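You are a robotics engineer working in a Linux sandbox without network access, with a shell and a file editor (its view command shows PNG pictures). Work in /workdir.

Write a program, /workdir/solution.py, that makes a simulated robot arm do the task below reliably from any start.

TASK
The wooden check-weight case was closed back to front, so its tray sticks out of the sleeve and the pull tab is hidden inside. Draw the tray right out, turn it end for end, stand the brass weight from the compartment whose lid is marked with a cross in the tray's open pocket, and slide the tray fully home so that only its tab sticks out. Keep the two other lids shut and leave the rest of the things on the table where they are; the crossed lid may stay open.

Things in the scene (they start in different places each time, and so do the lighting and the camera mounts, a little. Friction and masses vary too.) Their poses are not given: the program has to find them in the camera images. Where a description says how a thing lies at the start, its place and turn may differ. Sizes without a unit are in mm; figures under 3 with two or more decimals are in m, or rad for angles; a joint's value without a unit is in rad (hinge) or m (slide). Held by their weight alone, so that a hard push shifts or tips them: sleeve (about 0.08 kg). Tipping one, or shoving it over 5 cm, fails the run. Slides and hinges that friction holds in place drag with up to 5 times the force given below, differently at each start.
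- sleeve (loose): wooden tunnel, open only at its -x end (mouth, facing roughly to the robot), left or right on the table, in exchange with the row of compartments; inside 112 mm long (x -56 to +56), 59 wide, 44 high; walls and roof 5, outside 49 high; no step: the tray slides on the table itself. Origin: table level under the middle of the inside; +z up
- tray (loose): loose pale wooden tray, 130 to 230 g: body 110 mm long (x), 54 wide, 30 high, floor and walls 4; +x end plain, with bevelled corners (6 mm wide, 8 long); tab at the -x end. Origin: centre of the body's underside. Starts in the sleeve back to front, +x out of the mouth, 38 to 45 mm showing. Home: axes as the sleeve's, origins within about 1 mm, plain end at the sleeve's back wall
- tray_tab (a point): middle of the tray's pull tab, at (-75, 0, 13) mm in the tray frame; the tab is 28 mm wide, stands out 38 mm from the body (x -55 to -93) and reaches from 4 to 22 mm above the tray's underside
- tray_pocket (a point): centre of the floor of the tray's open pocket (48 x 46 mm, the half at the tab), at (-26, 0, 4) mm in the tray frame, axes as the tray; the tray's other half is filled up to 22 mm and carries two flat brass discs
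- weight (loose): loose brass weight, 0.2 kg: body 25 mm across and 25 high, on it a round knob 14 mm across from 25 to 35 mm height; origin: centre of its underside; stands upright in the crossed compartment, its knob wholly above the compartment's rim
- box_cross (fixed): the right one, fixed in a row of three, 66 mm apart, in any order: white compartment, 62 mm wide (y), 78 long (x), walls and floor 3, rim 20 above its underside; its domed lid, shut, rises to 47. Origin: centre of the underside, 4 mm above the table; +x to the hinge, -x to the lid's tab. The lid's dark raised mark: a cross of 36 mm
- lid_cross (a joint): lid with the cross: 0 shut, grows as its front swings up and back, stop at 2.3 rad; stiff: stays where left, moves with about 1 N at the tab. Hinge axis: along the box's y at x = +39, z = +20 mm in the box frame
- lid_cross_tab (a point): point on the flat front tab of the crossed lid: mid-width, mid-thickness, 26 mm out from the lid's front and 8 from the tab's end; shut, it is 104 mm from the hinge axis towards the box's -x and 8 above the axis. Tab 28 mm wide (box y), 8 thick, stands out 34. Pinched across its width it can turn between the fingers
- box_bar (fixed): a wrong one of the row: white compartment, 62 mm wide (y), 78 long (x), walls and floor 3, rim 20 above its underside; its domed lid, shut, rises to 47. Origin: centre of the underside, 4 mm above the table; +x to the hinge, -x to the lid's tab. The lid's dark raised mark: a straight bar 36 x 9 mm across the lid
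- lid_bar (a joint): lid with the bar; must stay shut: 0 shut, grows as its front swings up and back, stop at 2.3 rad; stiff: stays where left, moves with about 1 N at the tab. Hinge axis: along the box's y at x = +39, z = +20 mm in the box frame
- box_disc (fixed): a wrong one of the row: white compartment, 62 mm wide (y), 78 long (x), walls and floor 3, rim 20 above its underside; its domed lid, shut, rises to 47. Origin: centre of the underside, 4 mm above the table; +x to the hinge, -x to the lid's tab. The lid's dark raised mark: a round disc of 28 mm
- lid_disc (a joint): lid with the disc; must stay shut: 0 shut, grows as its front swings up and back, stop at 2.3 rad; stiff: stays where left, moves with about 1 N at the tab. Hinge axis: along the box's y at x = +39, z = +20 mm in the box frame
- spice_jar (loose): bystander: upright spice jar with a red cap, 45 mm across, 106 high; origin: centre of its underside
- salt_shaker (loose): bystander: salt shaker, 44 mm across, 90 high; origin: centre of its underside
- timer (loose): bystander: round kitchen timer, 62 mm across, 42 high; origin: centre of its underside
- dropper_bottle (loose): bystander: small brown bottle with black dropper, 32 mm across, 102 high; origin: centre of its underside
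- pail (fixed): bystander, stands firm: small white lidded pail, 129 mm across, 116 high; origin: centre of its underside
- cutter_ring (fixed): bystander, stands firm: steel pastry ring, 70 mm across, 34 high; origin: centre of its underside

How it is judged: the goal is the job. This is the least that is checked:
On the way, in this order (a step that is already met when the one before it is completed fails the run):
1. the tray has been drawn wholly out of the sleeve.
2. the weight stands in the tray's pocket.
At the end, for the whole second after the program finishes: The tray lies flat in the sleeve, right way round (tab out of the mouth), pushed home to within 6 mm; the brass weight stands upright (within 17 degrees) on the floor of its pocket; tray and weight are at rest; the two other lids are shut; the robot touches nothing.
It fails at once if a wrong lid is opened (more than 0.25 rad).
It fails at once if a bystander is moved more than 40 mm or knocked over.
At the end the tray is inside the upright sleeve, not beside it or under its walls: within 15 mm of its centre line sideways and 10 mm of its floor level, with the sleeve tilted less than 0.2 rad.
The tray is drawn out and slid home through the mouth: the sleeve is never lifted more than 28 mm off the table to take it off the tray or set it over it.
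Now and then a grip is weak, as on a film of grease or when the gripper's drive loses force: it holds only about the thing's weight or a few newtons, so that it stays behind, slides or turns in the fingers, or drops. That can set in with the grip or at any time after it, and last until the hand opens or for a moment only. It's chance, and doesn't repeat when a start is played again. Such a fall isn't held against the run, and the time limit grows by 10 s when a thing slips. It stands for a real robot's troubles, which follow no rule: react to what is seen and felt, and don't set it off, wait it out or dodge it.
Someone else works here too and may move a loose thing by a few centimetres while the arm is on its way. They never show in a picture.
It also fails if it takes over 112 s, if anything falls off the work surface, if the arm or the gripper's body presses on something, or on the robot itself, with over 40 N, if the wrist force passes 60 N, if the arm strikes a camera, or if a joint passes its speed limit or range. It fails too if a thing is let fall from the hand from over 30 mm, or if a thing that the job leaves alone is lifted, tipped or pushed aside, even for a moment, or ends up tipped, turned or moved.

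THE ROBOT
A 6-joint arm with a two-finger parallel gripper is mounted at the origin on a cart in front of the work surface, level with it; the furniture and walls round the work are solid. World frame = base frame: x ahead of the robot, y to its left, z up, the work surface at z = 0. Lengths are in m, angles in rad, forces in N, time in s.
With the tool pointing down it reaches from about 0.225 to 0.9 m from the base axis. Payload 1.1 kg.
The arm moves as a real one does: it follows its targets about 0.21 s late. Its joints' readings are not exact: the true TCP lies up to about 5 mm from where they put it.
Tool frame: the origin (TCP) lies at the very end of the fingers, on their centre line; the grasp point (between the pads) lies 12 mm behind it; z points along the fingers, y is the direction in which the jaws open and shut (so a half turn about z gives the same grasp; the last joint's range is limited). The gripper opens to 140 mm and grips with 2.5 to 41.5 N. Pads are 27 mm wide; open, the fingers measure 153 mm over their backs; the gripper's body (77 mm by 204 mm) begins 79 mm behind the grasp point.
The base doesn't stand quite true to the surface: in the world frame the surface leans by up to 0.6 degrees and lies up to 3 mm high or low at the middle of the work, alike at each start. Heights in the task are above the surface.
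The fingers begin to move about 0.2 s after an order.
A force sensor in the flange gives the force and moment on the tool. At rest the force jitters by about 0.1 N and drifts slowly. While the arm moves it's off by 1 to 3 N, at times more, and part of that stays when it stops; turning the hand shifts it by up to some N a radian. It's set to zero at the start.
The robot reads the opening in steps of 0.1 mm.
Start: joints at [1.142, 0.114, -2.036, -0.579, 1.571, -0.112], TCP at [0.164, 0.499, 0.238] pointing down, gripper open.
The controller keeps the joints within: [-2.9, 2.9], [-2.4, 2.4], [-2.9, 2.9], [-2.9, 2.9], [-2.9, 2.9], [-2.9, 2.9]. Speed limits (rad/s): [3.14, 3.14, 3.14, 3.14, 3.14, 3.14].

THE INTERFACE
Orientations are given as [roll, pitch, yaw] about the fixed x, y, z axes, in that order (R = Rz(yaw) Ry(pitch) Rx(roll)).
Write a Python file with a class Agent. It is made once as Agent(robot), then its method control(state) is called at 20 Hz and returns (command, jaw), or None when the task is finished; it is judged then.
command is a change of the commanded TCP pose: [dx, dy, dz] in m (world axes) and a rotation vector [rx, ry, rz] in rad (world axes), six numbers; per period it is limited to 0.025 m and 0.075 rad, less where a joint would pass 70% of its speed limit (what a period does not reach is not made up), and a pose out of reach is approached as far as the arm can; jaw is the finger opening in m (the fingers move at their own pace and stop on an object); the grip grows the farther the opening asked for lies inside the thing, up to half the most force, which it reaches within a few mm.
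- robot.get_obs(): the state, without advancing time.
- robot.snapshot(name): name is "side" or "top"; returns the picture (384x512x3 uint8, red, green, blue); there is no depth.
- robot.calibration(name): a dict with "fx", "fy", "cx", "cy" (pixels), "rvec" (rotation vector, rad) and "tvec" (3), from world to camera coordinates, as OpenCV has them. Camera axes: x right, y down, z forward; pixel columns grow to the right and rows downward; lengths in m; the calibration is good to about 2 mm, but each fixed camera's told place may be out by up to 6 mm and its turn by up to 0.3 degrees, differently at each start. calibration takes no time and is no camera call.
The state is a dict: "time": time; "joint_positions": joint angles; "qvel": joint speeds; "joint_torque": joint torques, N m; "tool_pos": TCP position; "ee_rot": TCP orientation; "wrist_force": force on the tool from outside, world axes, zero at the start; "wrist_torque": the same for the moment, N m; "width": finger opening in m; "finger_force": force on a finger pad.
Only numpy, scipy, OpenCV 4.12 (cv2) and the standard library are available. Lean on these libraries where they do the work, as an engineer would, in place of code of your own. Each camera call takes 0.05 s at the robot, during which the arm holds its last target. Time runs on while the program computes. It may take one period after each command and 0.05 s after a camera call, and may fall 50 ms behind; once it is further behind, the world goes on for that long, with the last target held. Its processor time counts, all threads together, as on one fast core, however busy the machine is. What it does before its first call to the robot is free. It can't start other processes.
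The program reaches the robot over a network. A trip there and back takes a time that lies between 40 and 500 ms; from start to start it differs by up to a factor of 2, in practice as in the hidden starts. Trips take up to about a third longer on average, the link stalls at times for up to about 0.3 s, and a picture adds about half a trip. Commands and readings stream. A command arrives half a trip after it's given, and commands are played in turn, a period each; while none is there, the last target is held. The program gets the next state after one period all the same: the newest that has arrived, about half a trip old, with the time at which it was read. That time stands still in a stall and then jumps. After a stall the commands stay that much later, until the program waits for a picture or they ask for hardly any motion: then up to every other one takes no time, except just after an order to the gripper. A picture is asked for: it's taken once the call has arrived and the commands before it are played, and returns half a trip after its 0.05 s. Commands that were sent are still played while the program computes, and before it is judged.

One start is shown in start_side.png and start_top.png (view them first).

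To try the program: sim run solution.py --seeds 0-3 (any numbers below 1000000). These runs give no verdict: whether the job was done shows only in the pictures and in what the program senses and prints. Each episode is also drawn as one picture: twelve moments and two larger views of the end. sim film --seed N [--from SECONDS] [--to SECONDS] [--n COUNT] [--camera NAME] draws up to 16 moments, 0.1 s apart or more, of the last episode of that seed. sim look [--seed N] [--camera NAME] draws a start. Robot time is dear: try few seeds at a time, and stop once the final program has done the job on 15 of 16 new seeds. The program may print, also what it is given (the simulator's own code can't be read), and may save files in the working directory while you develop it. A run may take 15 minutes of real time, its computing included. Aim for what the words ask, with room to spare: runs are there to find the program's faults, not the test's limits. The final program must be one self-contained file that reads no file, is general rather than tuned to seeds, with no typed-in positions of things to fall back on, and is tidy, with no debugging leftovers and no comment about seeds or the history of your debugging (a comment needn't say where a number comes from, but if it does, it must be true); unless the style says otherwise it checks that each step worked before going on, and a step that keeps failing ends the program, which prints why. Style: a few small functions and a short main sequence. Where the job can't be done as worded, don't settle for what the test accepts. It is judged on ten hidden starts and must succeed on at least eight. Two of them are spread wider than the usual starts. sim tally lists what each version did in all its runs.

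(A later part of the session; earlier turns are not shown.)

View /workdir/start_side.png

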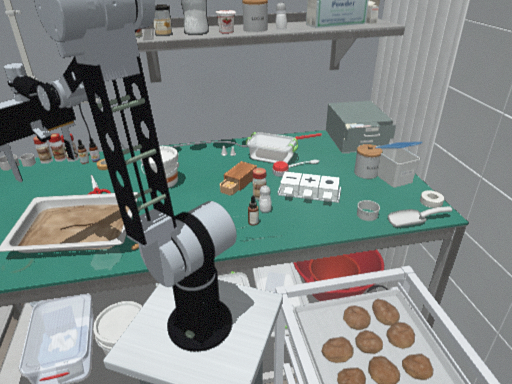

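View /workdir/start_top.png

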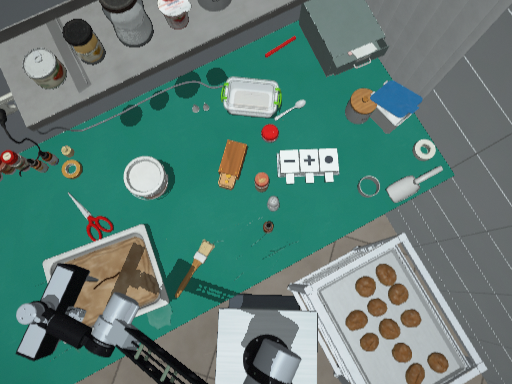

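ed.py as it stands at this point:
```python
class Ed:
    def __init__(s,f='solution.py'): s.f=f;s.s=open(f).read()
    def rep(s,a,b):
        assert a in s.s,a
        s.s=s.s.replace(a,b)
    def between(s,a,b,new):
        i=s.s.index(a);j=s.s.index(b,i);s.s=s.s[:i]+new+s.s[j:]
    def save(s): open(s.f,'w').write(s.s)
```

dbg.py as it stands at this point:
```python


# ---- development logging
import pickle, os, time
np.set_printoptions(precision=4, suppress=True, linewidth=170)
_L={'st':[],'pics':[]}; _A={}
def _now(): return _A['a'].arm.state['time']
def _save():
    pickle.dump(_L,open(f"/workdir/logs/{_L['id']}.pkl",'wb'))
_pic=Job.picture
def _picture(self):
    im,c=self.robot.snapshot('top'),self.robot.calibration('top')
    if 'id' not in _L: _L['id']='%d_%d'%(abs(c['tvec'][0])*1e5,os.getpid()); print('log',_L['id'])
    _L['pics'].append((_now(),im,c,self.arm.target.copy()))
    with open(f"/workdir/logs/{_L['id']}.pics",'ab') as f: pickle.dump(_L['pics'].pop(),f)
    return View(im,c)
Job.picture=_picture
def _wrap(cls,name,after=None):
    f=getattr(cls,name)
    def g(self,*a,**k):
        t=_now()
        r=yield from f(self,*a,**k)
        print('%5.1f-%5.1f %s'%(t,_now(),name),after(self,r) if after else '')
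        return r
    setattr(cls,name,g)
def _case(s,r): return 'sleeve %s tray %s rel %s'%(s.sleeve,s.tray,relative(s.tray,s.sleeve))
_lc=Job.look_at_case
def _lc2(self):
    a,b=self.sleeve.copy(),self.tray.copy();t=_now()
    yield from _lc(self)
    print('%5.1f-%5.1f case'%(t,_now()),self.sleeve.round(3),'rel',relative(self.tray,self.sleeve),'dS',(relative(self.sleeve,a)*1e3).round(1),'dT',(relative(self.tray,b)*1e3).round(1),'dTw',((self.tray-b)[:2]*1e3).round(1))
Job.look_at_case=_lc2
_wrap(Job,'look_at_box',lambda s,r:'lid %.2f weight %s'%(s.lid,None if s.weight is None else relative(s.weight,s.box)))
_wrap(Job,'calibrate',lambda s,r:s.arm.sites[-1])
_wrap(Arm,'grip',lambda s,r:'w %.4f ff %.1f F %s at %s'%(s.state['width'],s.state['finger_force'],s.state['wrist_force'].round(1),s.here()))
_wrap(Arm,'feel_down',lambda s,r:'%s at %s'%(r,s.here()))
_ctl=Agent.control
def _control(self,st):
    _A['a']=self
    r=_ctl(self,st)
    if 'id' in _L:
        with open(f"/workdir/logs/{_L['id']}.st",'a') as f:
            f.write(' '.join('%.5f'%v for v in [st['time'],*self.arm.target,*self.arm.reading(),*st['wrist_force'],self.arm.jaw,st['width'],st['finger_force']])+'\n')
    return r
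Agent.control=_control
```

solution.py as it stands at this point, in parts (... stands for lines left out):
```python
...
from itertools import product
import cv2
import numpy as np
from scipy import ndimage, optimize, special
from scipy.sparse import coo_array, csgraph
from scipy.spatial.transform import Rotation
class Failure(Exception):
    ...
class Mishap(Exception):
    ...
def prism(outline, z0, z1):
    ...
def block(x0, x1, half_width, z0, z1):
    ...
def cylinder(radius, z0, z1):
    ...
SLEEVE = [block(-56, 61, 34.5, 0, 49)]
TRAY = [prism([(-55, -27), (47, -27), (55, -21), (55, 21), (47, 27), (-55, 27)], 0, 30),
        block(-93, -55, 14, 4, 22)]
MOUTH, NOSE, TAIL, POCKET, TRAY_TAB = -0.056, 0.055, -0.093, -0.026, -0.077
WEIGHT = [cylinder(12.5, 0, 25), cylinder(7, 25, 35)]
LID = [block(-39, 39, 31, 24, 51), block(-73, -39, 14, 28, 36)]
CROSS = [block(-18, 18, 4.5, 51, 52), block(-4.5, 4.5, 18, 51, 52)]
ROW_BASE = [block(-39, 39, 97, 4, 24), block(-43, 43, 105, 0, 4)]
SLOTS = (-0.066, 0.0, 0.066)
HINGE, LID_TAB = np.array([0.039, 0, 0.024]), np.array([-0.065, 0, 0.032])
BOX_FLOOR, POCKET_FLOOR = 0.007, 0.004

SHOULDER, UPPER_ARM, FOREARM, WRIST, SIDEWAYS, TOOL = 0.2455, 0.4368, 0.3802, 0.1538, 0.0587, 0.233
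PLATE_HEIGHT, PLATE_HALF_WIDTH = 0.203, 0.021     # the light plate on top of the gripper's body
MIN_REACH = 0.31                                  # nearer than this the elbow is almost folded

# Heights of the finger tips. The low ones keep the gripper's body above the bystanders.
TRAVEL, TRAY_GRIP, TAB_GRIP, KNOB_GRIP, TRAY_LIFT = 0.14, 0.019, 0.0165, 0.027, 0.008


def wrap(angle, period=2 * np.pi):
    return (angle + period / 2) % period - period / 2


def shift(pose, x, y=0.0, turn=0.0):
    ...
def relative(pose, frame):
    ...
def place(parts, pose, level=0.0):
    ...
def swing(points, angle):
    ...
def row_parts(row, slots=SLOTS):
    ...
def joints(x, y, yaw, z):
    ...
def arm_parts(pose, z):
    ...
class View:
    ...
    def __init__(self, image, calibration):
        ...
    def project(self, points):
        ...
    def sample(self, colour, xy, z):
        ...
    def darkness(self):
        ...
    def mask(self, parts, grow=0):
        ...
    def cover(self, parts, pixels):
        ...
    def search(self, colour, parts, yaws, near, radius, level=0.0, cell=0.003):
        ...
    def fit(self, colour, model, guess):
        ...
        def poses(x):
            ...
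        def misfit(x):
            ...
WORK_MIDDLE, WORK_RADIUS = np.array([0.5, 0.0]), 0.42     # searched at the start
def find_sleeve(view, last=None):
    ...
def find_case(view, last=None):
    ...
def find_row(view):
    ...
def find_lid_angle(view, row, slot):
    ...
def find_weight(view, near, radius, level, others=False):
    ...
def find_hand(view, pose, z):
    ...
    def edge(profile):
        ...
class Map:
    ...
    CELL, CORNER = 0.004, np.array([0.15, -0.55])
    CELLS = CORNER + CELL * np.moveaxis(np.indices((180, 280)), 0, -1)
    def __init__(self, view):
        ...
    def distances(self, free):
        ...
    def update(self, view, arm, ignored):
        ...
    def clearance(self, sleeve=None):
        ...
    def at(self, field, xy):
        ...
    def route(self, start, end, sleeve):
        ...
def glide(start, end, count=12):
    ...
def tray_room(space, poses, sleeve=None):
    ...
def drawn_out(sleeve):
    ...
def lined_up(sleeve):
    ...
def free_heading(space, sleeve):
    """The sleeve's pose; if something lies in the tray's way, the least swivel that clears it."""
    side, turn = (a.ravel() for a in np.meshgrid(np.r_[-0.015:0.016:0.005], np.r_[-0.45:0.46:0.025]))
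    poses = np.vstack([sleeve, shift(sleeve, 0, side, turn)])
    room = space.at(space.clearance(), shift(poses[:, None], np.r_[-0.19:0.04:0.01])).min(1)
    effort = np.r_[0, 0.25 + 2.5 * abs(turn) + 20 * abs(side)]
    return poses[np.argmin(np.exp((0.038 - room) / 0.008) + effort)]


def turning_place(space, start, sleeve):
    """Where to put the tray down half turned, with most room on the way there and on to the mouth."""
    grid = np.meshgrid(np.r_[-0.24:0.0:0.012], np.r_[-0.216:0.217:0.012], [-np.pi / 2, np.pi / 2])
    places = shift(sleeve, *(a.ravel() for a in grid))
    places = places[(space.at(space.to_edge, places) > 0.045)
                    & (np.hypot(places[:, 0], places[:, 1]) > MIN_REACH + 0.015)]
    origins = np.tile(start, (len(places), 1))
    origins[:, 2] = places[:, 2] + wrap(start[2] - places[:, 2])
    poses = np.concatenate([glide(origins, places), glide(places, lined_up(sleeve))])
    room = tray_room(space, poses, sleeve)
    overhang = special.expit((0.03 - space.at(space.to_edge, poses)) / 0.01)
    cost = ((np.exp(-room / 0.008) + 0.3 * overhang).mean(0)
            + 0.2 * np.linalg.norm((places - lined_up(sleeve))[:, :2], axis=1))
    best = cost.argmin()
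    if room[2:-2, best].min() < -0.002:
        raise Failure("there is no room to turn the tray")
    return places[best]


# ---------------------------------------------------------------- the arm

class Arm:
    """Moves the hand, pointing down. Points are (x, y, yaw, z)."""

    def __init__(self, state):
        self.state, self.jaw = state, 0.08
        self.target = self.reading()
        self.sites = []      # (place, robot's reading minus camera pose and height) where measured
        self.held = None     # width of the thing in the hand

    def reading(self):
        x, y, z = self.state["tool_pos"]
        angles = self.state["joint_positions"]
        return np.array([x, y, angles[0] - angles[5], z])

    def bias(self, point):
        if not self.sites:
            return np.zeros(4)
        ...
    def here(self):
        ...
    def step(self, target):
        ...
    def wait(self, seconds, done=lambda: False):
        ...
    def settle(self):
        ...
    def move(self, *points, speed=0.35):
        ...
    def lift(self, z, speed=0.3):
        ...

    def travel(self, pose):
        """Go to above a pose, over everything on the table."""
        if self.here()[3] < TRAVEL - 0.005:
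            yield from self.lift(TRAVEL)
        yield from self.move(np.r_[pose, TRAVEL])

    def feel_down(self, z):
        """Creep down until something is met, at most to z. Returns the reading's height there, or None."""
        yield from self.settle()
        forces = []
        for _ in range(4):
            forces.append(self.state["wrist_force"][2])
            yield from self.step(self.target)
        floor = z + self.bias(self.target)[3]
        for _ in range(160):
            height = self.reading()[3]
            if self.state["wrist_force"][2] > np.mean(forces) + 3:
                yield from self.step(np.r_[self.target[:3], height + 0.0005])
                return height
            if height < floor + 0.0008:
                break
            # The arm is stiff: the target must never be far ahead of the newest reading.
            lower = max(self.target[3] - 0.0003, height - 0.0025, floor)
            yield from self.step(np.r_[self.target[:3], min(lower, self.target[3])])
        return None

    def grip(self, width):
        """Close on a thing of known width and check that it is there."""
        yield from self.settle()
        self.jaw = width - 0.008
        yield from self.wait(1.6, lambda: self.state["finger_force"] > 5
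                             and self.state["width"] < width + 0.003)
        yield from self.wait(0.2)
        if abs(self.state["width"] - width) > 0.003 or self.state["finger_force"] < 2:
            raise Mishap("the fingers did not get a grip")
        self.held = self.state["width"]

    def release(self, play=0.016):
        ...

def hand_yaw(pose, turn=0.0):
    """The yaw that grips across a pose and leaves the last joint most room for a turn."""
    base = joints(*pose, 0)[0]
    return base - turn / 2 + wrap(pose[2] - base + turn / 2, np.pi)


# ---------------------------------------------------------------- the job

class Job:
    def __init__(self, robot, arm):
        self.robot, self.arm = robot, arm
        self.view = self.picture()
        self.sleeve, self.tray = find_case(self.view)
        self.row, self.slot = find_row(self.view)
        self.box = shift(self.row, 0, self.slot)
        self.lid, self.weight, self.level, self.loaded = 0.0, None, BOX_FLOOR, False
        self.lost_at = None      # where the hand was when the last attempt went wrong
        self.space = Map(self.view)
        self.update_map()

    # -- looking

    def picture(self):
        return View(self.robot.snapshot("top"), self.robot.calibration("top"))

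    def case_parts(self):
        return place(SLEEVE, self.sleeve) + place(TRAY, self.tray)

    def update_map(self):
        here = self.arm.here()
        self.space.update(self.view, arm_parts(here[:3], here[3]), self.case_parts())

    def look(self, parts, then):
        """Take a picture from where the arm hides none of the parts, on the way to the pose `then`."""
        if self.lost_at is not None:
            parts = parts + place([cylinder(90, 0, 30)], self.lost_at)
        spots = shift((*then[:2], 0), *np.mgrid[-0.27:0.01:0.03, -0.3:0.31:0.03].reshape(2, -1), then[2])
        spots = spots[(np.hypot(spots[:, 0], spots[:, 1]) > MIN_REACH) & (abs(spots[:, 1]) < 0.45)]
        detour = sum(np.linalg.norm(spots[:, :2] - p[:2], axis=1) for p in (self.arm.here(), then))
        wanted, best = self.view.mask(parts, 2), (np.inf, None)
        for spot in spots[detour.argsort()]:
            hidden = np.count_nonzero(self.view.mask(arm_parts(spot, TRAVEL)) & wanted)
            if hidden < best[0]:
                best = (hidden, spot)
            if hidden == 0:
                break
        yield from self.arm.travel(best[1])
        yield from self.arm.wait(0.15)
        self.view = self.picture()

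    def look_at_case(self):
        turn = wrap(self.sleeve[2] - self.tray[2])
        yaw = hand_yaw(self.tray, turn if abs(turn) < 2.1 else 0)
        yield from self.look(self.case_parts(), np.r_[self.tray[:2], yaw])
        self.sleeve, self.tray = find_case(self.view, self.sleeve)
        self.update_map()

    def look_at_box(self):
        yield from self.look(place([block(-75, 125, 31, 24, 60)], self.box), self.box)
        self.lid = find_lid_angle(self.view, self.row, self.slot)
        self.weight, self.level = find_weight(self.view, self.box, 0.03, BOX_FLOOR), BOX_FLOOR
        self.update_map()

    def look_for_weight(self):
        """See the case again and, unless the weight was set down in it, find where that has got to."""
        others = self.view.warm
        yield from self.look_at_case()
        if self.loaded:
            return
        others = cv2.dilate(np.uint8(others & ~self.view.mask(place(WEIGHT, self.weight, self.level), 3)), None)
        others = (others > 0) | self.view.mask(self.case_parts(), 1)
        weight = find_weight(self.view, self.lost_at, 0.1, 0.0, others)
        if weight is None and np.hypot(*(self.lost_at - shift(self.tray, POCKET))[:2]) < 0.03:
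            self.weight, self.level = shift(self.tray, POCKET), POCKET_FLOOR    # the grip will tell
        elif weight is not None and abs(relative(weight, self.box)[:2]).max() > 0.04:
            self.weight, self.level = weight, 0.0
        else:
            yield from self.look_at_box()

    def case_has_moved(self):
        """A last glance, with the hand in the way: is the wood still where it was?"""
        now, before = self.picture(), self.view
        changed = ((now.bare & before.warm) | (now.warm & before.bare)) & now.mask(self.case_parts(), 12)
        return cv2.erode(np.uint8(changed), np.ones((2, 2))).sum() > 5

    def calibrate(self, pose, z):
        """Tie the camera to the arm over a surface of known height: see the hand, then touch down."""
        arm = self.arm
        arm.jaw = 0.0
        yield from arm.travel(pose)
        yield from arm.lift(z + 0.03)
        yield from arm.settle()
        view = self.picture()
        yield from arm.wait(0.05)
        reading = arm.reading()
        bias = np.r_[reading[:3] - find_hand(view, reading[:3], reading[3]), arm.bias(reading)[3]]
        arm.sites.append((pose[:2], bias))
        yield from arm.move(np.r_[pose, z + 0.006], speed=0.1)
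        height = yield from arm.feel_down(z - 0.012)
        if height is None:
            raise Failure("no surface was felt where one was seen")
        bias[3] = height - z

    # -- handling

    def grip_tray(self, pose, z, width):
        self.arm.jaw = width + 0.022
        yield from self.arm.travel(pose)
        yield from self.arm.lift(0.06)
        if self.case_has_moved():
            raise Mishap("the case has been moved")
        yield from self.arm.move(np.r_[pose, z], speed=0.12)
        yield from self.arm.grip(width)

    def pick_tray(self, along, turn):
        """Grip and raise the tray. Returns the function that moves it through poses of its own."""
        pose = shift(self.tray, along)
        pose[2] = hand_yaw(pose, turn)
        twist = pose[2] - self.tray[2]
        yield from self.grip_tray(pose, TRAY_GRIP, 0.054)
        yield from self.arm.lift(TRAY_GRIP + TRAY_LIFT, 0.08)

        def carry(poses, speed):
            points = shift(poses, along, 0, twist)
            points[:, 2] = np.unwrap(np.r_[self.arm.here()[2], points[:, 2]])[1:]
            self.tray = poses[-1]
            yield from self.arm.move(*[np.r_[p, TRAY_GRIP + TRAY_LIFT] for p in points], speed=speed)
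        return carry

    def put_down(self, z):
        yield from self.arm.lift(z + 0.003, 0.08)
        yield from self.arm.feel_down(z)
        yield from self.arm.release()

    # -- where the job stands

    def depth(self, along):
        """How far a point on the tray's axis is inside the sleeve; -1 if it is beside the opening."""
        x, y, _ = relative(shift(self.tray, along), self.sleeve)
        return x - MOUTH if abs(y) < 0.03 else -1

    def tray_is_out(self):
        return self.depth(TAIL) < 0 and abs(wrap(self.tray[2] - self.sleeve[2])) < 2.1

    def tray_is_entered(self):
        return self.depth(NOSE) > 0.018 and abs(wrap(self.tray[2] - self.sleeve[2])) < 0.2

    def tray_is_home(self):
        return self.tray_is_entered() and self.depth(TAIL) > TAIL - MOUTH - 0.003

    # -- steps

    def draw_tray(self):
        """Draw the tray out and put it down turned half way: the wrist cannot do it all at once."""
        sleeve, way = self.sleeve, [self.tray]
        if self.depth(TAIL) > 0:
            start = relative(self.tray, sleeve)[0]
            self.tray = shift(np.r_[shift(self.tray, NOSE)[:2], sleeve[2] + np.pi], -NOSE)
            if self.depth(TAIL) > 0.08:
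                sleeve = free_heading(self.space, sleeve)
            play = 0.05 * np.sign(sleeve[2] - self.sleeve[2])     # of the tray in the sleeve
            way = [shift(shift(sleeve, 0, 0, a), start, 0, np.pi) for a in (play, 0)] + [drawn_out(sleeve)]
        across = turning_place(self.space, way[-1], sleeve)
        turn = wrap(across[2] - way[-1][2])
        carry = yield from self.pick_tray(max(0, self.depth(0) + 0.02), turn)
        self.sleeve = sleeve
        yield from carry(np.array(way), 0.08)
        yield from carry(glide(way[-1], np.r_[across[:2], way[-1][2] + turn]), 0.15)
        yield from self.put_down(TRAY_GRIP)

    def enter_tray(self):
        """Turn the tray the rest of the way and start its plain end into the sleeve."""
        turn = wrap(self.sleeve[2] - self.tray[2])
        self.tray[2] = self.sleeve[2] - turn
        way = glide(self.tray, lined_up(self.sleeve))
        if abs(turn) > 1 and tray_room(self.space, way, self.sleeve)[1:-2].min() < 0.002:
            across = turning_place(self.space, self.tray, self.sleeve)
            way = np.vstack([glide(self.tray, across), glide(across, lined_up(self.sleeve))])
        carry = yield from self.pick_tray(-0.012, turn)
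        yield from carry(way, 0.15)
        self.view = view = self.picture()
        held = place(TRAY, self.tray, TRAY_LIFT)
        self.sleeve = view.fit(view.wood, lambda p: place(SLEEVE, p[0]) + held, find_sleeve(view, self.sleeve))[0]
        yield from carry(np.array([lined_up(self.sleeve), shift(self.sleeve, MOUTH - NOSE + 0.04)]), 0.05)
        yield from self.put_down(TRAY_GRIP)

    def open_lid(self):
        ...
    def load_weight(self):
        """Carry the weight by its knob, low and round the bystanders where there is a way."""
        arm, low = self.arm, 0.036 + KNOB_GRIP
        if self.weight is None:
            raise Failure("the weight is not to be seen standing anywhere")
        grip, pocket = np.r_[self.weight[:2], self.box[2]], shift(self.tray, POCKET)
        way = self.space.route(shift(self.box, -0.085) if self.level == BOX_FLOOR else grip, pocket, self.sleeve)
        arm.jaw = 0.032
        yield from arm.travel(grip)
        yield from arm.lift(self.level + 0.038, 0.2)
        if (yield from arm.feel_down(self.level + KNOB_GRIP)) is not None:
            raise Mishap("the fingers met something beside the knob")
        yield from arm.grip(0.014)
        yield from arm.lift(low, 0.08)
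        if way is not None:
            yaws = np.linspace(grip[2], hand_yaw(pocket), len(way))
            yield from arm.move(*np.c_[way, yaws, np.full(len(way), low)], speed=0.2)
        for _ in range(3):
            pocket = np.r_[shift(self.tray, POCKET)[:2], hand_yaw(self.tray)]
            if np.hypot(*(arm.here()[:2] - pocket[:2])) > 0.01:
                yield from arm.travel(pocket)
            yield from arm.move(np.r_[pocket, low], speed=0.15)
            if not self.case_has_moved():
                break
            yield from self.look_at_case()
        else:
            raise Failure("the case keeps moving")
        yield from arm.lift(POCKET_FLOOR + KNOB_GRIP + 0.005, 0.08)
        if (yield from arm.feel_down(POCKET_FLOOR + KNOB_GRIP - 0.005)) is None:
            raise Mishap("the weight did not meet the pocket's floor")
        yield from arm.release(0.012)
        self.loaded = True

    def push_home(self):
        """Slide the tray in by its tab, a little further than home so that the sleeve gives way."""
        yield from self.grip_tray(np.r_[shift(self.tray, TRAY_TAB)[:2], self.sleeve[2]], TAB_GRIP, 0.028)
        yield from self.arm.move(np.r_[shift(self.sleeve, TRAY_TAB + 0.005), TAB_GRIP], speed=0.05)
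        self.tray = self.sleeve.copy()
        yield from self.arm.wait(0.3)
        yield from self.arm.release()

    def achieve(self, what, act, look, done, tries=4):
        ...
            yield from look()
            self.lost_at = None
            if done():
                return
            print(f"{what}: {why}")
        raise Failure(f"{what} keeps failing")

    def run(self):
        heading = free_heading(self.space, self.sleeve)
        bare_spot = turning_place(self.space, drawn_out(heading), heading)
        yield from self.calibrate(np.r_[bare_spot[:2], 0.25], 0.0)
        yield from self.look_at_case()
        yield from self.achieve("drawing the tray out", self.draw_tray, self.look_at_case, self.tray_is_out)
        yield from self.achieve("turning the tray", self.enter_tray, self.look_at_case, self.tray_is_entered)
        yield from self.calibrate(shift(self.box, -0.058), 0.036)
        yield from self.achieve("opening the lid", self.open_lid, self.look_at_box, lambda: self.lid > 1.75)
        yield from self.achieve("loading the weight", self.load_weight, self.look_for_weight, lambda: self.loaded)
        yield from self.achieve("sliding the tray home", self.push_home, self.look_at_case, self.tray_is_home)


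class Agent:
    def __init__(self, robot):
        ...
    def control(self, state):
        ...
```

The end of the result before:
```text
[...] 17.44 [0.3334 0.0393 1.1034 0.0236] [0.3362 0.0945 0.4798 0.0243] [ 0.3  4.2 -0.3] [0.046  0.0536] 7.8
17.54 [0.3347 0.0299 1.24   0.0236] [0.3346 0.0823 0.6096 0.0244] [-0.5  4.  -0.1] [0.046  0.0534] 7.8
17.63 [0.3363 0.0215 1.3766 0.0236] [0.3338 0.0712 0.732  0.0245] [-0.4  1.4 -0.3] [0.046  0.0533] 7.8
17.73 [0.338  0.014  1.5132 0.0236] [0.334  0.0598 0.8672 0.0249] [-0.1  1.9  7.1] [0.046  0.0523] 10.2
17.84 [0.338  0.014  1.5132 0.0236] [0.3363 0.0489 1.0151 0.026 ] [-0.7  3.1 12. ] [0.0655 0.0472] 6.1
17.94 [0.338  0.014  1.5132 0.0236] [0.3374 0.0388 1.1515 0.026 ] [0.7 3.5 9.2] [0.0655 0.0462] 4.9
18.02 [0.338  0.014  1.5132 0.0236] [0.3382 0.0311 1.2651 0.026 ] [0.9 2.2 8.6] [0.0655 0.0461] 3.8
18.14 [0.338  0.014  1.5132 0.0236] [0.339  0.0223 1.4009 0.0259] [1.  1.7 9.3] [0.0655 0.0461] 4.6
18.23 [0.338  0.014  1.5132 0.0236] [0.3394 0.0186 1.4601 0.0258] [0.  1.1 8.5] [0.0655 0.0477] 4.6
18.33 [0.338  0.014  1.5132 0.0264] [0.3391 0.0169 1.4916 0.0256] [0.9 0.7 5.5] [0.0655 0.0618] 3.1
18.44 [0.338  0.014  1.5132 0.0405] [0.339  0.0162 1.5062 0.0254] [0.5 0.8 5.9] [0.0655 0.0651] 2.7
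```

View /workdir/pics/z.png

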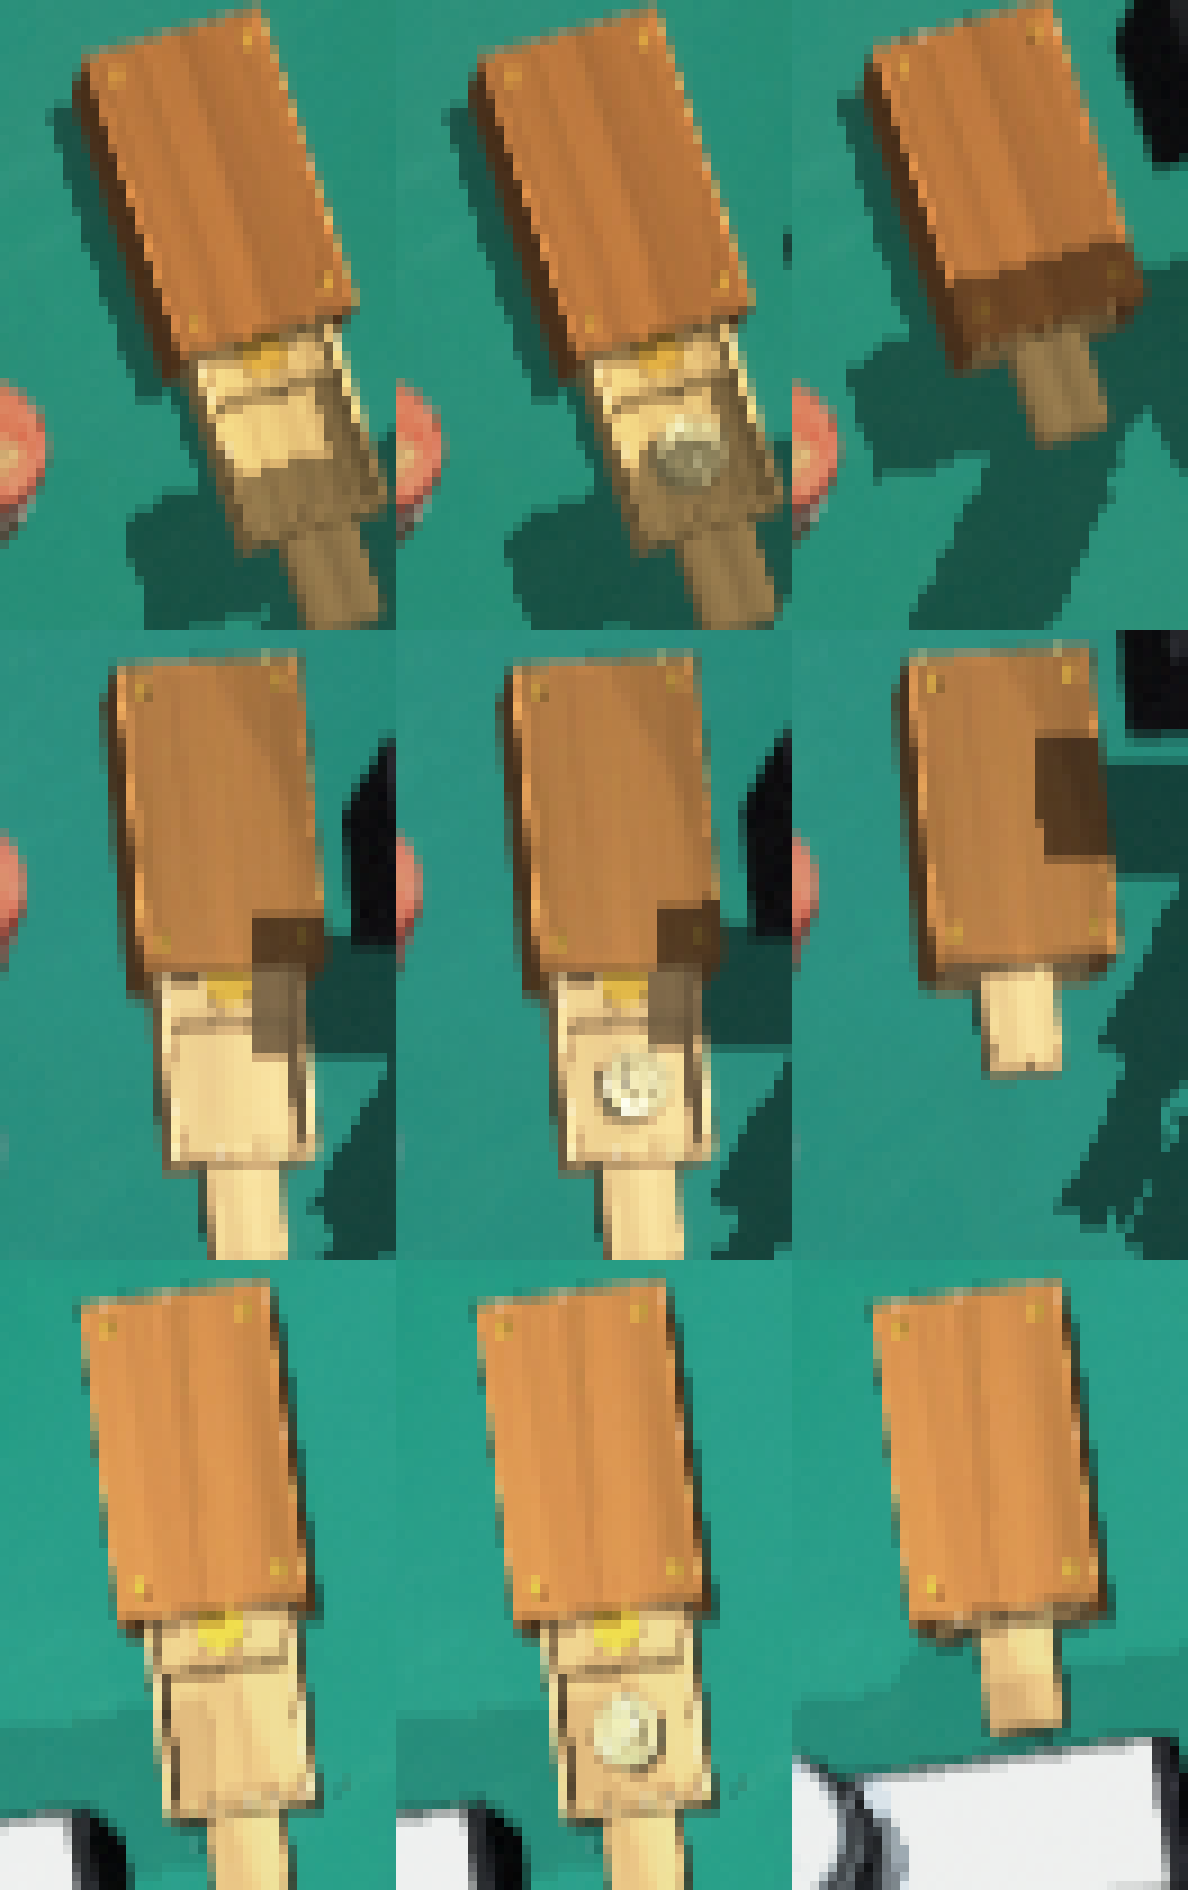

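```bash
cd /workdir; python3 - <<'E'
from ed import *
e=Ed()
e.rep("0.14, 0.019, 0.0165, 0.027, 0.008","0.14, 0.016, 0.0155, 0.027, 0.005")
e.rep("MIN_REACH = 0.31 ","MIN_REACH = 0.30 ")
e.rep('''    effort = np.r_[0, 0.25''','''    ahead = shift(poses[:, None], *np.mgrid[-0.19:-0.13:0.01, -0.06:0.061:0.015].reshape(2, -1))
    room = np.minimum(room, space.at(space.clearance(), ahead).max(1) - 0.04)     # to turn it in
    effort = np.r_[0, 0.25''')
e.rep('''(np.hypot(places[:, 0], places[:, 1]) > MIN_REACH + 0.015)]''','''(np.hypot(places[:, 0], places[:, 1]) > MIN_REACH + 0.015)
                    & (abs(wrap(places[:, 2] - start[2])) < MOST_TURN)]''')
e.rep('''# Heights of the finger''','''MOST_TURN = 2.1                                   # that the last joint can always make in one grip

# Heights of the finger''')
e.between('class Arm:','    def reading','''class Arm:
    """Moves the hand, pointing down. Points are (x, y, yaw, z)."""

    def __init__(self, state):
        self.state, self.jaw = state, 0.08
        self.target = self.reading()
        self.sites = []          # (place, robot's reading minus camera pose and height) where measured
        self.held = None         # width of the thing in the hand
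        self.rest = None         # rest(point): the hand's height when that thing stands there, or None

''')
e.between('    def step(','    def wait','''    def slipped(self):
        return abs(self.state["width"] - self.held) > 0.004

    def step(self, target):
        dx, dy, turn, dz = target - self.target
        self.target = target
        yield np.array([dx, dy, dz, 0, 0, turn])
        if self.held and self.slipped():
            raise Mishap("the grip slipped")
        if self.held and self.state["finger_force"] < FIRM and self.rest(self.here()) is not None:
            raise Mishap("the grip went weak")

''')
e.rep("def feel_down(self, z):","def feel_down(self, z, lead=0.002):")
e.rep("max(self.target[3] - 0.0003, height - 0.0025, floor)","max(self.target[3] - lead / 8, height - lead, floor)")
e.rep("for _ in range(160):","for _ in range(140):")
e.between('    def grip(self','# ---------------------------------------------------------------- the job','''    def grip(self, width, rest=lambda point: point[3]):
        """Close on a thing of known width and check that it is there."""
        yield from self.settle()
        self.jaw = width - 0.008
        yield from self.wait(1.6, lambda: self.state["finger_force"] > FIRM
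                             and self.state["width"] < width + 0.003)
        yield from self.wait(0.2)
        if abs(self.state["width"] - width) > 0.003 or self.state["finger_force"] < FIRM:
            raise Mishap("the fingers did not get a firm grip")
        self.held, self.rest = self.state["width"], rest

    def release(self, play=0.016):
        self.held = None
        self.jaw = self.state["width"] + play
        yield from self.wait(1.2, lambda: self.state["width"] > self.jaw - play / 2)

    def put_down(self):
        """Let go; what is still in the hand is first stood on what lies below it."""
        rest = self.rest(self.here()) if self.held and not self.slipped() else None
        self.held = None
        if rest is not None and self.here()[3] > rest + 0.001:
            yield from self.lift(min(self.here()[3], rest + 0.004), 0.1)
            yield from self.feel_down(rest)
        yield from self.release()


def hand_yaw(pose, end=None):
    """The yaw that grips across a pose and leaves the last joint most room on the way to another."""
    end = pose if end is None else end
    middle = (joints(*pose, 0)[0] + joints(*end, 0)[0] - wrap(end[2] - pose[2])) / 2
    return middle + wrap(pose[2] - middle, np.pi)


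''')
e.rep('''MOST_TURN = 2.1 ''','''FIRM = 14.0                                       # N on a pad; a sound grip gives about 20
MOST_TURN = 2.1 ''')
e.rep('''        turn = wrap(self.sleeve[2] - self.tray[2])
        yaw = hand_yaw(self.tray, turn if abs(turn) < 2.1 else 0)
''','''        yaw = hand_yaw(self.tray, self.sleeve if self.tray_turn() < MOST_TURN else None)
''')
e.between('    def calibrate','    # -- handling','''    def calibrate(self, pose, z):
        """Tie the camera to the arm over a surface of known height: see the hand, then touch down."""
        arm = self.arm
        arm.jaw = 0.0
        yield from arm.travel(pose)
        yield from arm.lift(z + 0.03)
        yield from arm.settle()
        view = self.picture()
        yield from arm.wait(0.05)
        arm.target = reading = arm.reading()
        bias = np.r_[reading[:3] - find_hand(view, reading[:3], reading[3]), arm.bias(reading)[3]]
        if self.case_has_moved(view) and not arm.sites:
            raise Mishap("the case has been moved")
        arm.sites.append((pose[:2], bias))
        yield from arm.move(np.r_[pose, z + 0.005], speed=0.1)
        height = yield from arm.feel_down(z - 0.012)
        if height is None:
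            arm.sites.pop()
            raise Mishap("no surface was felt where one was seen")
        bias[3] = height - z

''')
e.rep('''    def case_has_moved(self):''','''    def case_has_moved(self, now):''')
e.rep("        now, before = self.picture(), self.view\n","        before = self.view\n")
e.rep("self.case_has_moved():","self.case_has_moved(self.picture()):")
e.between('    def grip_tray','    # -- where the job','''    def approach_tray(self, pose, z, width):
        self.arm.jaw = width + 0.022
        yield from self.arm.travel(pose)
        yield from self.arm.lift(0.06)
        if self.case_has_moved(self.picture()):
            raise Mishap("the case has been moved")
        yield from self.arm.move(np.r_[pose, z], speed=0.12)

    def pick_tray(self, along, end):
        """Grip and raise the tray. Returns the function that moves it through poses of its own."""
        pose = shift(self.tray, along)
        pose[2] = hand_yaw(pose, shift(end, along))
        twist = pose[2] - self.tray[2]

        def rest(point):
            middle = shift(shift(point[:3], 0, 0, -twist), -along)
            return TRAY_GRIP if self.space.at(self.space.to_edge, middle[None])[0] > 0.025 else None

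        def carry(poses, speed):
            points = shift(poses, along, 0, twist)
            points[:, 2] = np.unwrap(np.r_[self.arm.here()[2], points[:, 2]])[1:]
            try:
                yield from self.arm.move(*[np.r_[p, TRAY_GRIP + TRAY_LIFT] for p in points], speed=speed)
            finally:
                self.tray = shift(shift(self.arm.here()[:3], 0, 0, -twist), -along)

        yield from self.approach_tray(pose, TRAY_GRIP, 0.054)
        yield from self.arm.grip(0.054, rest)
        yield from self.arm.lift(TRAY_GRIP + TRAY_LIFT, 0.08)
        return carry

    def weight_rest(self, point):
        """The hand's height with the weight standing below it, or None over rims and other things."""
        if np.hypot(*(point[:2] - self.weight[:2])) < 0.003:
            return self.level + KNOB_GRIP
        x, y, _ = relative(point[:3], self.tray)
        room = np.minimum(self.space.clearance(self.sleeve), self.space.to_edge)
        if self.space.at(room, point[None])[0] > 0.03 and (abs(y) > 0.06 or not -0.125 < x < 0.085):
            return KNOB_GRIP
        return None

''')
e.between('    def tray_is_out','    # -- steps','''    def tray_turn(self):
        return abs(wrap(self.tray[2] - self.sleeve[2]))

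    def tray_is_out(self):
        return self.depth(TAIL) < 0 and self.tray_turn() < MOST_TURN

    def tray_is_entered(self):
        return self.depth(NOSE) > 0.018 and self.tray_turn() < 0.2

    def tray_is_home(self):
        return self.depth(TAIL) > TAIL - MOUTH - 0.002 and self.tray_turn() < 0.4

''')
e.rep("max(0, self.depth(0) + 0.02), turn)","max(0, self.depth(0) + 0.02), across)")
e.rep("self.pick_tray(-0.012, turn)","self.pick_tray(-0.012, lined_up(self.sleeve))")
e.rep("yield from self.put_down(TRAY_GRIP)","yield from self.arm.put_down()")
e.rep("self.level + KNOB_GRIP)) is not None","self.level + KNOB_GRIP, lead=0.004)) is not None")
e.rep("arm.grip(0.014)","arm.grip(0.0125, self.weight_rest)")
e.rep('''        yield from self.grip_tray(np.r_[shift(self.tray, TRAY_TAB)[:2], self.sleeve[2]], TAB_GRIP, 0.028)
''','''        yield from self.approach_tray(np.r_[shift(self.tray, TRAY_TAB)[:2], self.sleeve[2]], TAB_GRIP, 0.028)
        yield from self.arm.grip(0.028)
''')
e.rep("TRAY_TAB + 0.005","TRAY_TAB + 0.007")
e.rep('''                yield from self.arm.release()
            yield from look()''','''                yield from self.arm.put_down()
            yield from look()''')
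e.between('    def run(self)','        yield from self.achieve("drawing','''    def run(self):
        yield from self.achieve("feeling for the sleeve's roof", lambda: self.calibrate(np.r_[self.sleeve[:2], 0.25], 0.049),
                                self.look_at_case, lambda: self.arm.sites)
''')
e.rep('''        yield from self.calibrate(shift(self.box, -0.058), 0.036)
''','''        yield from self.achieve("feeling for the lid's tab", lambda: self.calibrate(shift(self.box, -0.058), 0.036),
                                lambda: (), lambda: len(self.arm.sites) == 2)
''')
e.save()
e=Ed('dbg.py')
e.rep("_ctl=Agent.control","""_mi=Mishap.__init__
def _minit(self,*a): print('   !! %.1f'%_now(),a,_A['a'].arm.state['width'],_A['a'].arm.state['finger_force']); _mi(self,*a)
Mishap.__init__=_minit
_ctl=Agent.control""")
e.save()
E
OMP_NUM_THREADS=1 python3 tp.py | awk '{print}' | grep -E "room [0-9]\.|no room|len 0.00|room -"; cat solution.py dbg.py > dev.py; sim run dev.py --seeds 2,5,8,11
```

```text
116 [ 0.    0.   -0.15] room 5.0 5.0 len 0.60
189 [0.  0.  0.3] room 8.7 8.7 len 0.51
204 [0. 0. 0.] room 4.4 4.4 len 0.44
207 there is no room to turn the tray
207 [0. 0. 0.] room -1000.0 17.2 len 0.00
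216 [ 0.    0.   -0.25] room 16.7 16.7 len 0.00
seed 2: ran (69.83 s, 2.02 s of it while the program computed)
  peaks (forces smoothed over 0.04 s; joint_speed as a share of its limit): {'wrist_N': 19.66, 'joint_speed': 0.44}
  printed:
    log 5982_3132
      4.8-  7.3 feel_down 0.0471505474031274 at [0.6133 0.2039 0.25   0.0477]
      0.0-  7.3 calibrate (array([0.6133, 0.2039]), array([-0.003 , -0.0032,  0.    , -0.0018]))
      7.3-  8.8 case [ 0.613  0.204 -0.237] rel [-0.0422 -0.0006  3.0985] dS [0.1 0.1 1.6] dT [ 0.  -0.2  5.5] dTw [0.1 0.2]
     11.5- 12.7 grip w 0.0543 ff 20.5 F [-2.7 -1.7  1. ] at [ 0.54    0.2235 -0.237   0.016 ]
     16.3- 17.9 feel_down None at [ 0.4786  0.259  -1.8078  0.016 ]
     18.4- 21.7 case [ 0.613  0.205 -0.263] rel [-0.1399 -0.0106  1.5566] dS [ -0.6   0.9 -25.7] dT [  5.9  -3.3 -40. ] dTw [4.6 5. ]
     24.3- 25.5 grip w 0.0539 ff 20.8 F [-0.3 -0.3  0.6] at [0.472  0.2195 1.2939 0.016 ]
     29.1- 30.6 feel_down None at [ 0.5329  0.2264 -0.2624  0.016 ]
     31.3- 32.8 case [ 0.614  0.205 -0.266] rel [-0.0704  0.0023 -0.0011] dS [ 0.7  0.4 -3.9] dT [ 1.2  3.  -5. ] dTw [2.  2.5]
     36.9- 39.9 feel_down 0.031173168939108167 at [ 0.4337 -0.0741 -0.0533  0.0335]
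     32.8- 39.9 calibrate (array([ 0.4337, -0.0741]), array([-0.0047, -0.0029,  0.    , -0.0048]))
     41.1- 42.3 grip w 0.0278 ff 20.7 F [-2.7 -0.6  1.2] at [ 0.4267 -0.0737 -0.0533  0.028 ]
     46.1- 47.0 look_at_box lid 2.04 weight [-0.0033  0.0023  0.0946]
     48.7- 51.0 feel_down None at [ 0.4885 -0.0748 -0.0533  0.034 ]
     51.0- 51.7 grip w 0.0121 ff 20.7 F [-2.3 -0.5  0.6] at [ 0.4885 -0.0748 -0.0533  0.034 ]
     56.4- 58.5 feel_down 0.028938057442190947 at [ 0.5214  0.2327 -0.2674  0.0316]
     58.9- 60.3 case [ 0.614  0.205 -0.266] rel [-0.0704  0.0023 -0.0005] dS [ 0.  -0.  -0.1] dT [0.1 0.  0.5] dTw [0.1 0. ]
     62.8- 64.0 grip w 0.0278 ff 20.5 F [-2.8 -1.3  1.2] at [ 0.4723  0.2461 -0.2665  0.0155]
     66.5- 67.9 case [ 0.621  0.204 -0.282] rel [ 0.0005 -0.0022 -0.0379] dS [  7.1   0.6 -16. ] dT [  7.6  -1.5 -53.9] dTw [ 6.9 -3.5]
    done
seed 5: ran (70.47 s, 1.99 s of it while the program computed)
  peaks (forces smoothed over 0.04 s; joint_speed as a share of its limit): {'wrist_N': 27.73, 'joint_speed': 0.45}
  printed:
    log 6055_3130
      5.4-  8.6 feel_down 0.04347901820922337 at [ 0.4798 -0.1629  0.25    0.044 ]
      0.0-  8.6 calibrate (array([ 0.4798, -0.1629]), array([ 0.0017, -0.0038,  0.    , -0.0055]))
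      8.6-  9.9 case [ 0.48  -0.163 -0.129] rel [-0.0381 -0.0001  3.1242] dS [ 0.2 -0.1  0.5] dT [0.6 0.1 6.5] dTw [-0.6 -0. ]
     12.5- 13.7 grip w 0.0540 ff 20.7 F [ 4.  -1.9  1.1] at [ 0.4047 -0.1524 -0.1291  0.016 ]
     18.0- 19.2 feel_down 0.013317058264816058 at [ 0.346   0.1105 -1.6999  0.0193]
     19.7- 22.9 case [ 0.48  -0.163 -0.129] rel [-0.1631  0.2188  1.5781] dS [-0.1 -0.   0.2] dT [ 2.8 -4.7  7.5] dTw [5.  2.2]
     25.4- 26.6 grip w 0.0539 ff 20.7 F [-0.4 -0.6  2.1] at [0.3447 0.0631 1.4493 0.016 ]
     30.4- 31.7 feel_down None at [ 0.3975 -0.1523 -0.1291  0.016 ]
     32.1- 33.5 case [ 0.48  -0.163 -0.13 ] rel [-0.0673 -0.0017  0.009 ] dS [ 0.2 -0.  -0.8] dT [ 3.9 -1.7  8.2] dTw [ 3.6 -2.2]
     38.3- 39.5 feel_down 0.03502220690170124 at [ 0.5385  0.3384 -0.1131  0.041 ]
     33.5- 39.5 calibrate (array([0.5385, 0.3384]), array([ 0.0031,  0.0009,  0.    , -0.001 ]))
     40.5- 41.9 grip w 0.0279 ff 20.8 F [ -0.6 -12.3  11.8] at [ 0.5315  0.3392 -0.1131  0.028 ]
     45.6- 46.8 look_at_box lid 2.07 weight [-0.0063  0.0044  0.0917]
     48.5- 50.8 feel_down None at [ 0.5903  0.337  -0.1131  0.034 ]
     50.8- 51.5 grip w 0.0121 ff 20.7 F [ 4.1 -2.  -0.1] at [ 0.5903  0.337  -0.1131  0.034 ]
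     57.0- 59.1 feel_down 0.02512564430880067 at [ 0.3872 -0.1529 -0.1209  0.031 ]
     59.6- 61.0 case [ 0.48  -0.163 -0.129] rel [-0.0667 -0.0016  0.0066] dS [-0.   0.   0.8] dT [ 0.5  0.  -1.6] dTw [ 0.5 -0. ]
     63.5- 64.7 grip w 0.0278 ff 20.6 F [ 3.5 -1.2  2.2] at [ 0.3371 -0.1466 -0.1291  0.0155]
     67.2- 68.6 case [ 0.485 -0.164 -0.122] rel [ 0.0019 -0.0026 -0.0293] dS [ 4.8 -0.4  7. ] dT [  6.7  -3.  -22.3] dTw [ 6.3 -3.8]
    done
seed 8: ran (68.84 s, 1.98 s of it while the program computed)
  peaks (forces smoothed over 0.04 s; joint_speed as a share of its limit): {'wrist_N': 16.15, 'joint_speed': 0.49}
  printed:
    log 8518_3134
      4.5-  6.8 feel_down 0.04735044896284437 at [0.5086 0.2544 0.25   0.0479]
      0.0-  6.8 calibrate (array([0.5086, 0.2544]), array([ 0.0018,  0.0009,  0.    , -0.0016]))
      6.8-  8.3 case [0.509 0.254 0.172] rel [-0.0425 -0.0014  3.1056] dS [0.3 0.  0.1] dT [ 0.1  0.2 -2.8] dTw [-0.  -0.2]
     10.7- 12.0 grip w 0.0541 ff 20.6 F [-3.2  6.4  0.4] at [0.4339 0.242  0.1721 0.016 ]
     16.0- 17.6 feel_down None at [0.4036 0.2787 1.3679 0.016 ]
     18.1- 21.4 case [ 0.509  0.257 -0.143] rel [-0.1021  0.0389 -1.6544] dS [-0.5  2.3 59.9] dT [  0.9   3.3 -23.7] dTw [ 3.  -1.6]
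     23.8- 24.9 grip w 0.0539 ff 20.7 F [ 6.7 11.7  1.1] at [ 0.4161  0.3216 -1.7974  0.016 ]
     28.7- 30.0 feel_down None at [ 0.4263  0.2686 -0.1414  0.016 ]
     30.4- 31.8 case [ 0.509  0.257 -0.143] rel [-0.0666  0.0021 -0.0099] dS [ 1.   0.  -1.4] dT [  5.4   2.2 -11.3] dTw [5.6 1.4]
     36.2- 39.1 feel_down 0.02935935008401829 at [ 0.4855 -0.2637  0.0438  0.0315]
     31.8- 39.1 calibrate (array([ 0.4855, -0.2637]), array([ 0.0006, -0.0012,  0.    , -0.0066]))
     40.2- 41.4 grip w 0.0278 ff 20.8 F [-5.4 14.4  7.2] at [ 0.4785 -0.264   0.0438  0.028 ]
     45.2- 46.0 look_at_box lid 2.04 weight [-0.0047 -0.0006 -0.0724]
     47.7- 49.9 feel_down None at [ 0.5387 -0.262   0.0438  0.034 ]
     49.9- 50.6 grip w 0.0117 ff 20.7 F [-2.4  7.8  0.4] at [ 0.5387 -0.262   0.0438  0.034 ]
     56.0- 58.0 feel_down 0.02948095076310431 at [ 0.4181  0.2723 -0.1527  0.0318]
     58.4- 59.8 case [ 0.509  0.257 -0.143] rel [-0.0666  0.0021 -0.0098] dS [-0.   0.  -0.1] dT [0. 0. 0.] dTw [0. 0.]
     62.1- 63.2 grip w 0.0278 ff 20.5 F [-2.8  8.9  1.6] at [ 0.3677  0.2801 -0.1429  0.0155]
     65.6- 67.0 case [ 0.516  0.257 -0.165] rel [0.002  0.001  0.0165] dS [  6.6   1.1 -22. ] dT [ 8.6  2.  -5.5] dTw [8.8 0.7]
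    done
seed 11: ran (67.58 s, 2.05 s of it while the program computed)
  peaks (forces smoothed over 0.04 s; joint_speed as a share of its limit): {'wrist_N': 17.02, 'joint_speed': 0.44}
  printed:
    log 3795_3131
      4.7-  7.4 feel_down 0.04623082729268513 at [0.5662 0.1053 0.25   0.0467]
      0.0-  7.4 calibrate (array([0.5662, 0.1053]), array([ 0.0091, -0.0014,  0.    , -0.0028]))
      7.4-  8.9 case [ 0.566  0.105 -0.273] rel [-0.0424 -0.0002  3.1326] dS [0.2 0.1 4.4] dT [-0.   0.1 -1.5] dTw [ 0.  -0.1]
     11.5- 12.6 grip w 0.0540 ff 20.7 F [-2.1  2.3  1.9] at [ 0.4933  0.1262 -0.2732  0.016 ]
     16.2- 17.8 feel_down None at [ 0.4368  0.1766 -1.844   0.016 ]
     18.2- 21.5 case [ 0.566  0.106 -0.273] rel [-0.1407  0.0034  1.5674] dS [-0.5 -0.   0.3] dT [ 3.4 -2.8 -3. ] dTw [3.6 2.5]
     24.0- 25.1 grip w 0.0539 ff 20.7 F [-0.4 -0.5  1. ] at [0.4281 0.1352 1.2945 0.016 ]
     28.7- 30.0 feel_down 0.014602881725760623 at [ 0.486   0.1279 -0.2728  0.0179]
     30.5- 32.0 case [ 0.566  0.105 -0.273] rel [-0.0693  0.0007 -0.0026] dS [ 0.5  0.  -0.1] dT [ 2.3  0.7 -2.7] dTw [2.4 0.1]
     36.0- 38.6 feel_down 0.03027585920086302 at [ 0.5663 -0.1923 -0.1999  0.0335]
     32.0- 38.6 calibrate (array([ 0.5663, -0.1923]), array([ 0.0077, -0.0037,  0.    , -0.0057]))
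     39.6- 40.8 grip w 0.0278 ff 20.8 F [-1.9  6.4  3. ] at [ 0.5594 -0.1909 -0.1999  0.028 ]
     44.5- 45.4 look_at_box lid 2.04 weight [-0.0064  0.0042  0.2328]
     47.1- 49.3 feel_down None at [ 0.6177 -0.1985 -0.1999  0.034 ]
     49.3- 50.0 grip w 0.0120 ff 20.7 F [-2.3  2.8  0.6] at [ 0.6177 -0.1985 -0.1999  0.034 ]
     54.4- 56.4 feel_down 0.028072416046819086 at [ 0.4748  0.1318 -0.2755  0.0315]
     56.9- 58.3 case [ 0.566  0.105 -0.273] rel [-0.0693  0.0007 -0.003 ] dS [0.  0.  0.1] dT [-0.  -0.  -0.3] dTw [-0. -0.]
     60.7- 61.8 grip w 0.0278 ff 20.7 F [-2.8  2.3  2.5] at [ 0.4257  0.1457 -0.2728  0.0155]
     64.3- 65.7 case [ 0.572  0.103 -0.268] rel [0.0006 0.002  0.0059] dS [ 5.9 -0.5  4.7] dT [ 6.5  1.5 10.6] dTw [ 6.7 -0.3]
    done
seed 2 drawn, picture: /workdir/pics/film_24_2.png
seed 5 drawn, picture: /workdir/pics/film_24_5.png
seed 8 drawn, picture: /workdir/pics/film_24_8.png
seed 11 drawn, picture: /workdir/pics/film_24_11.png
4 run
```

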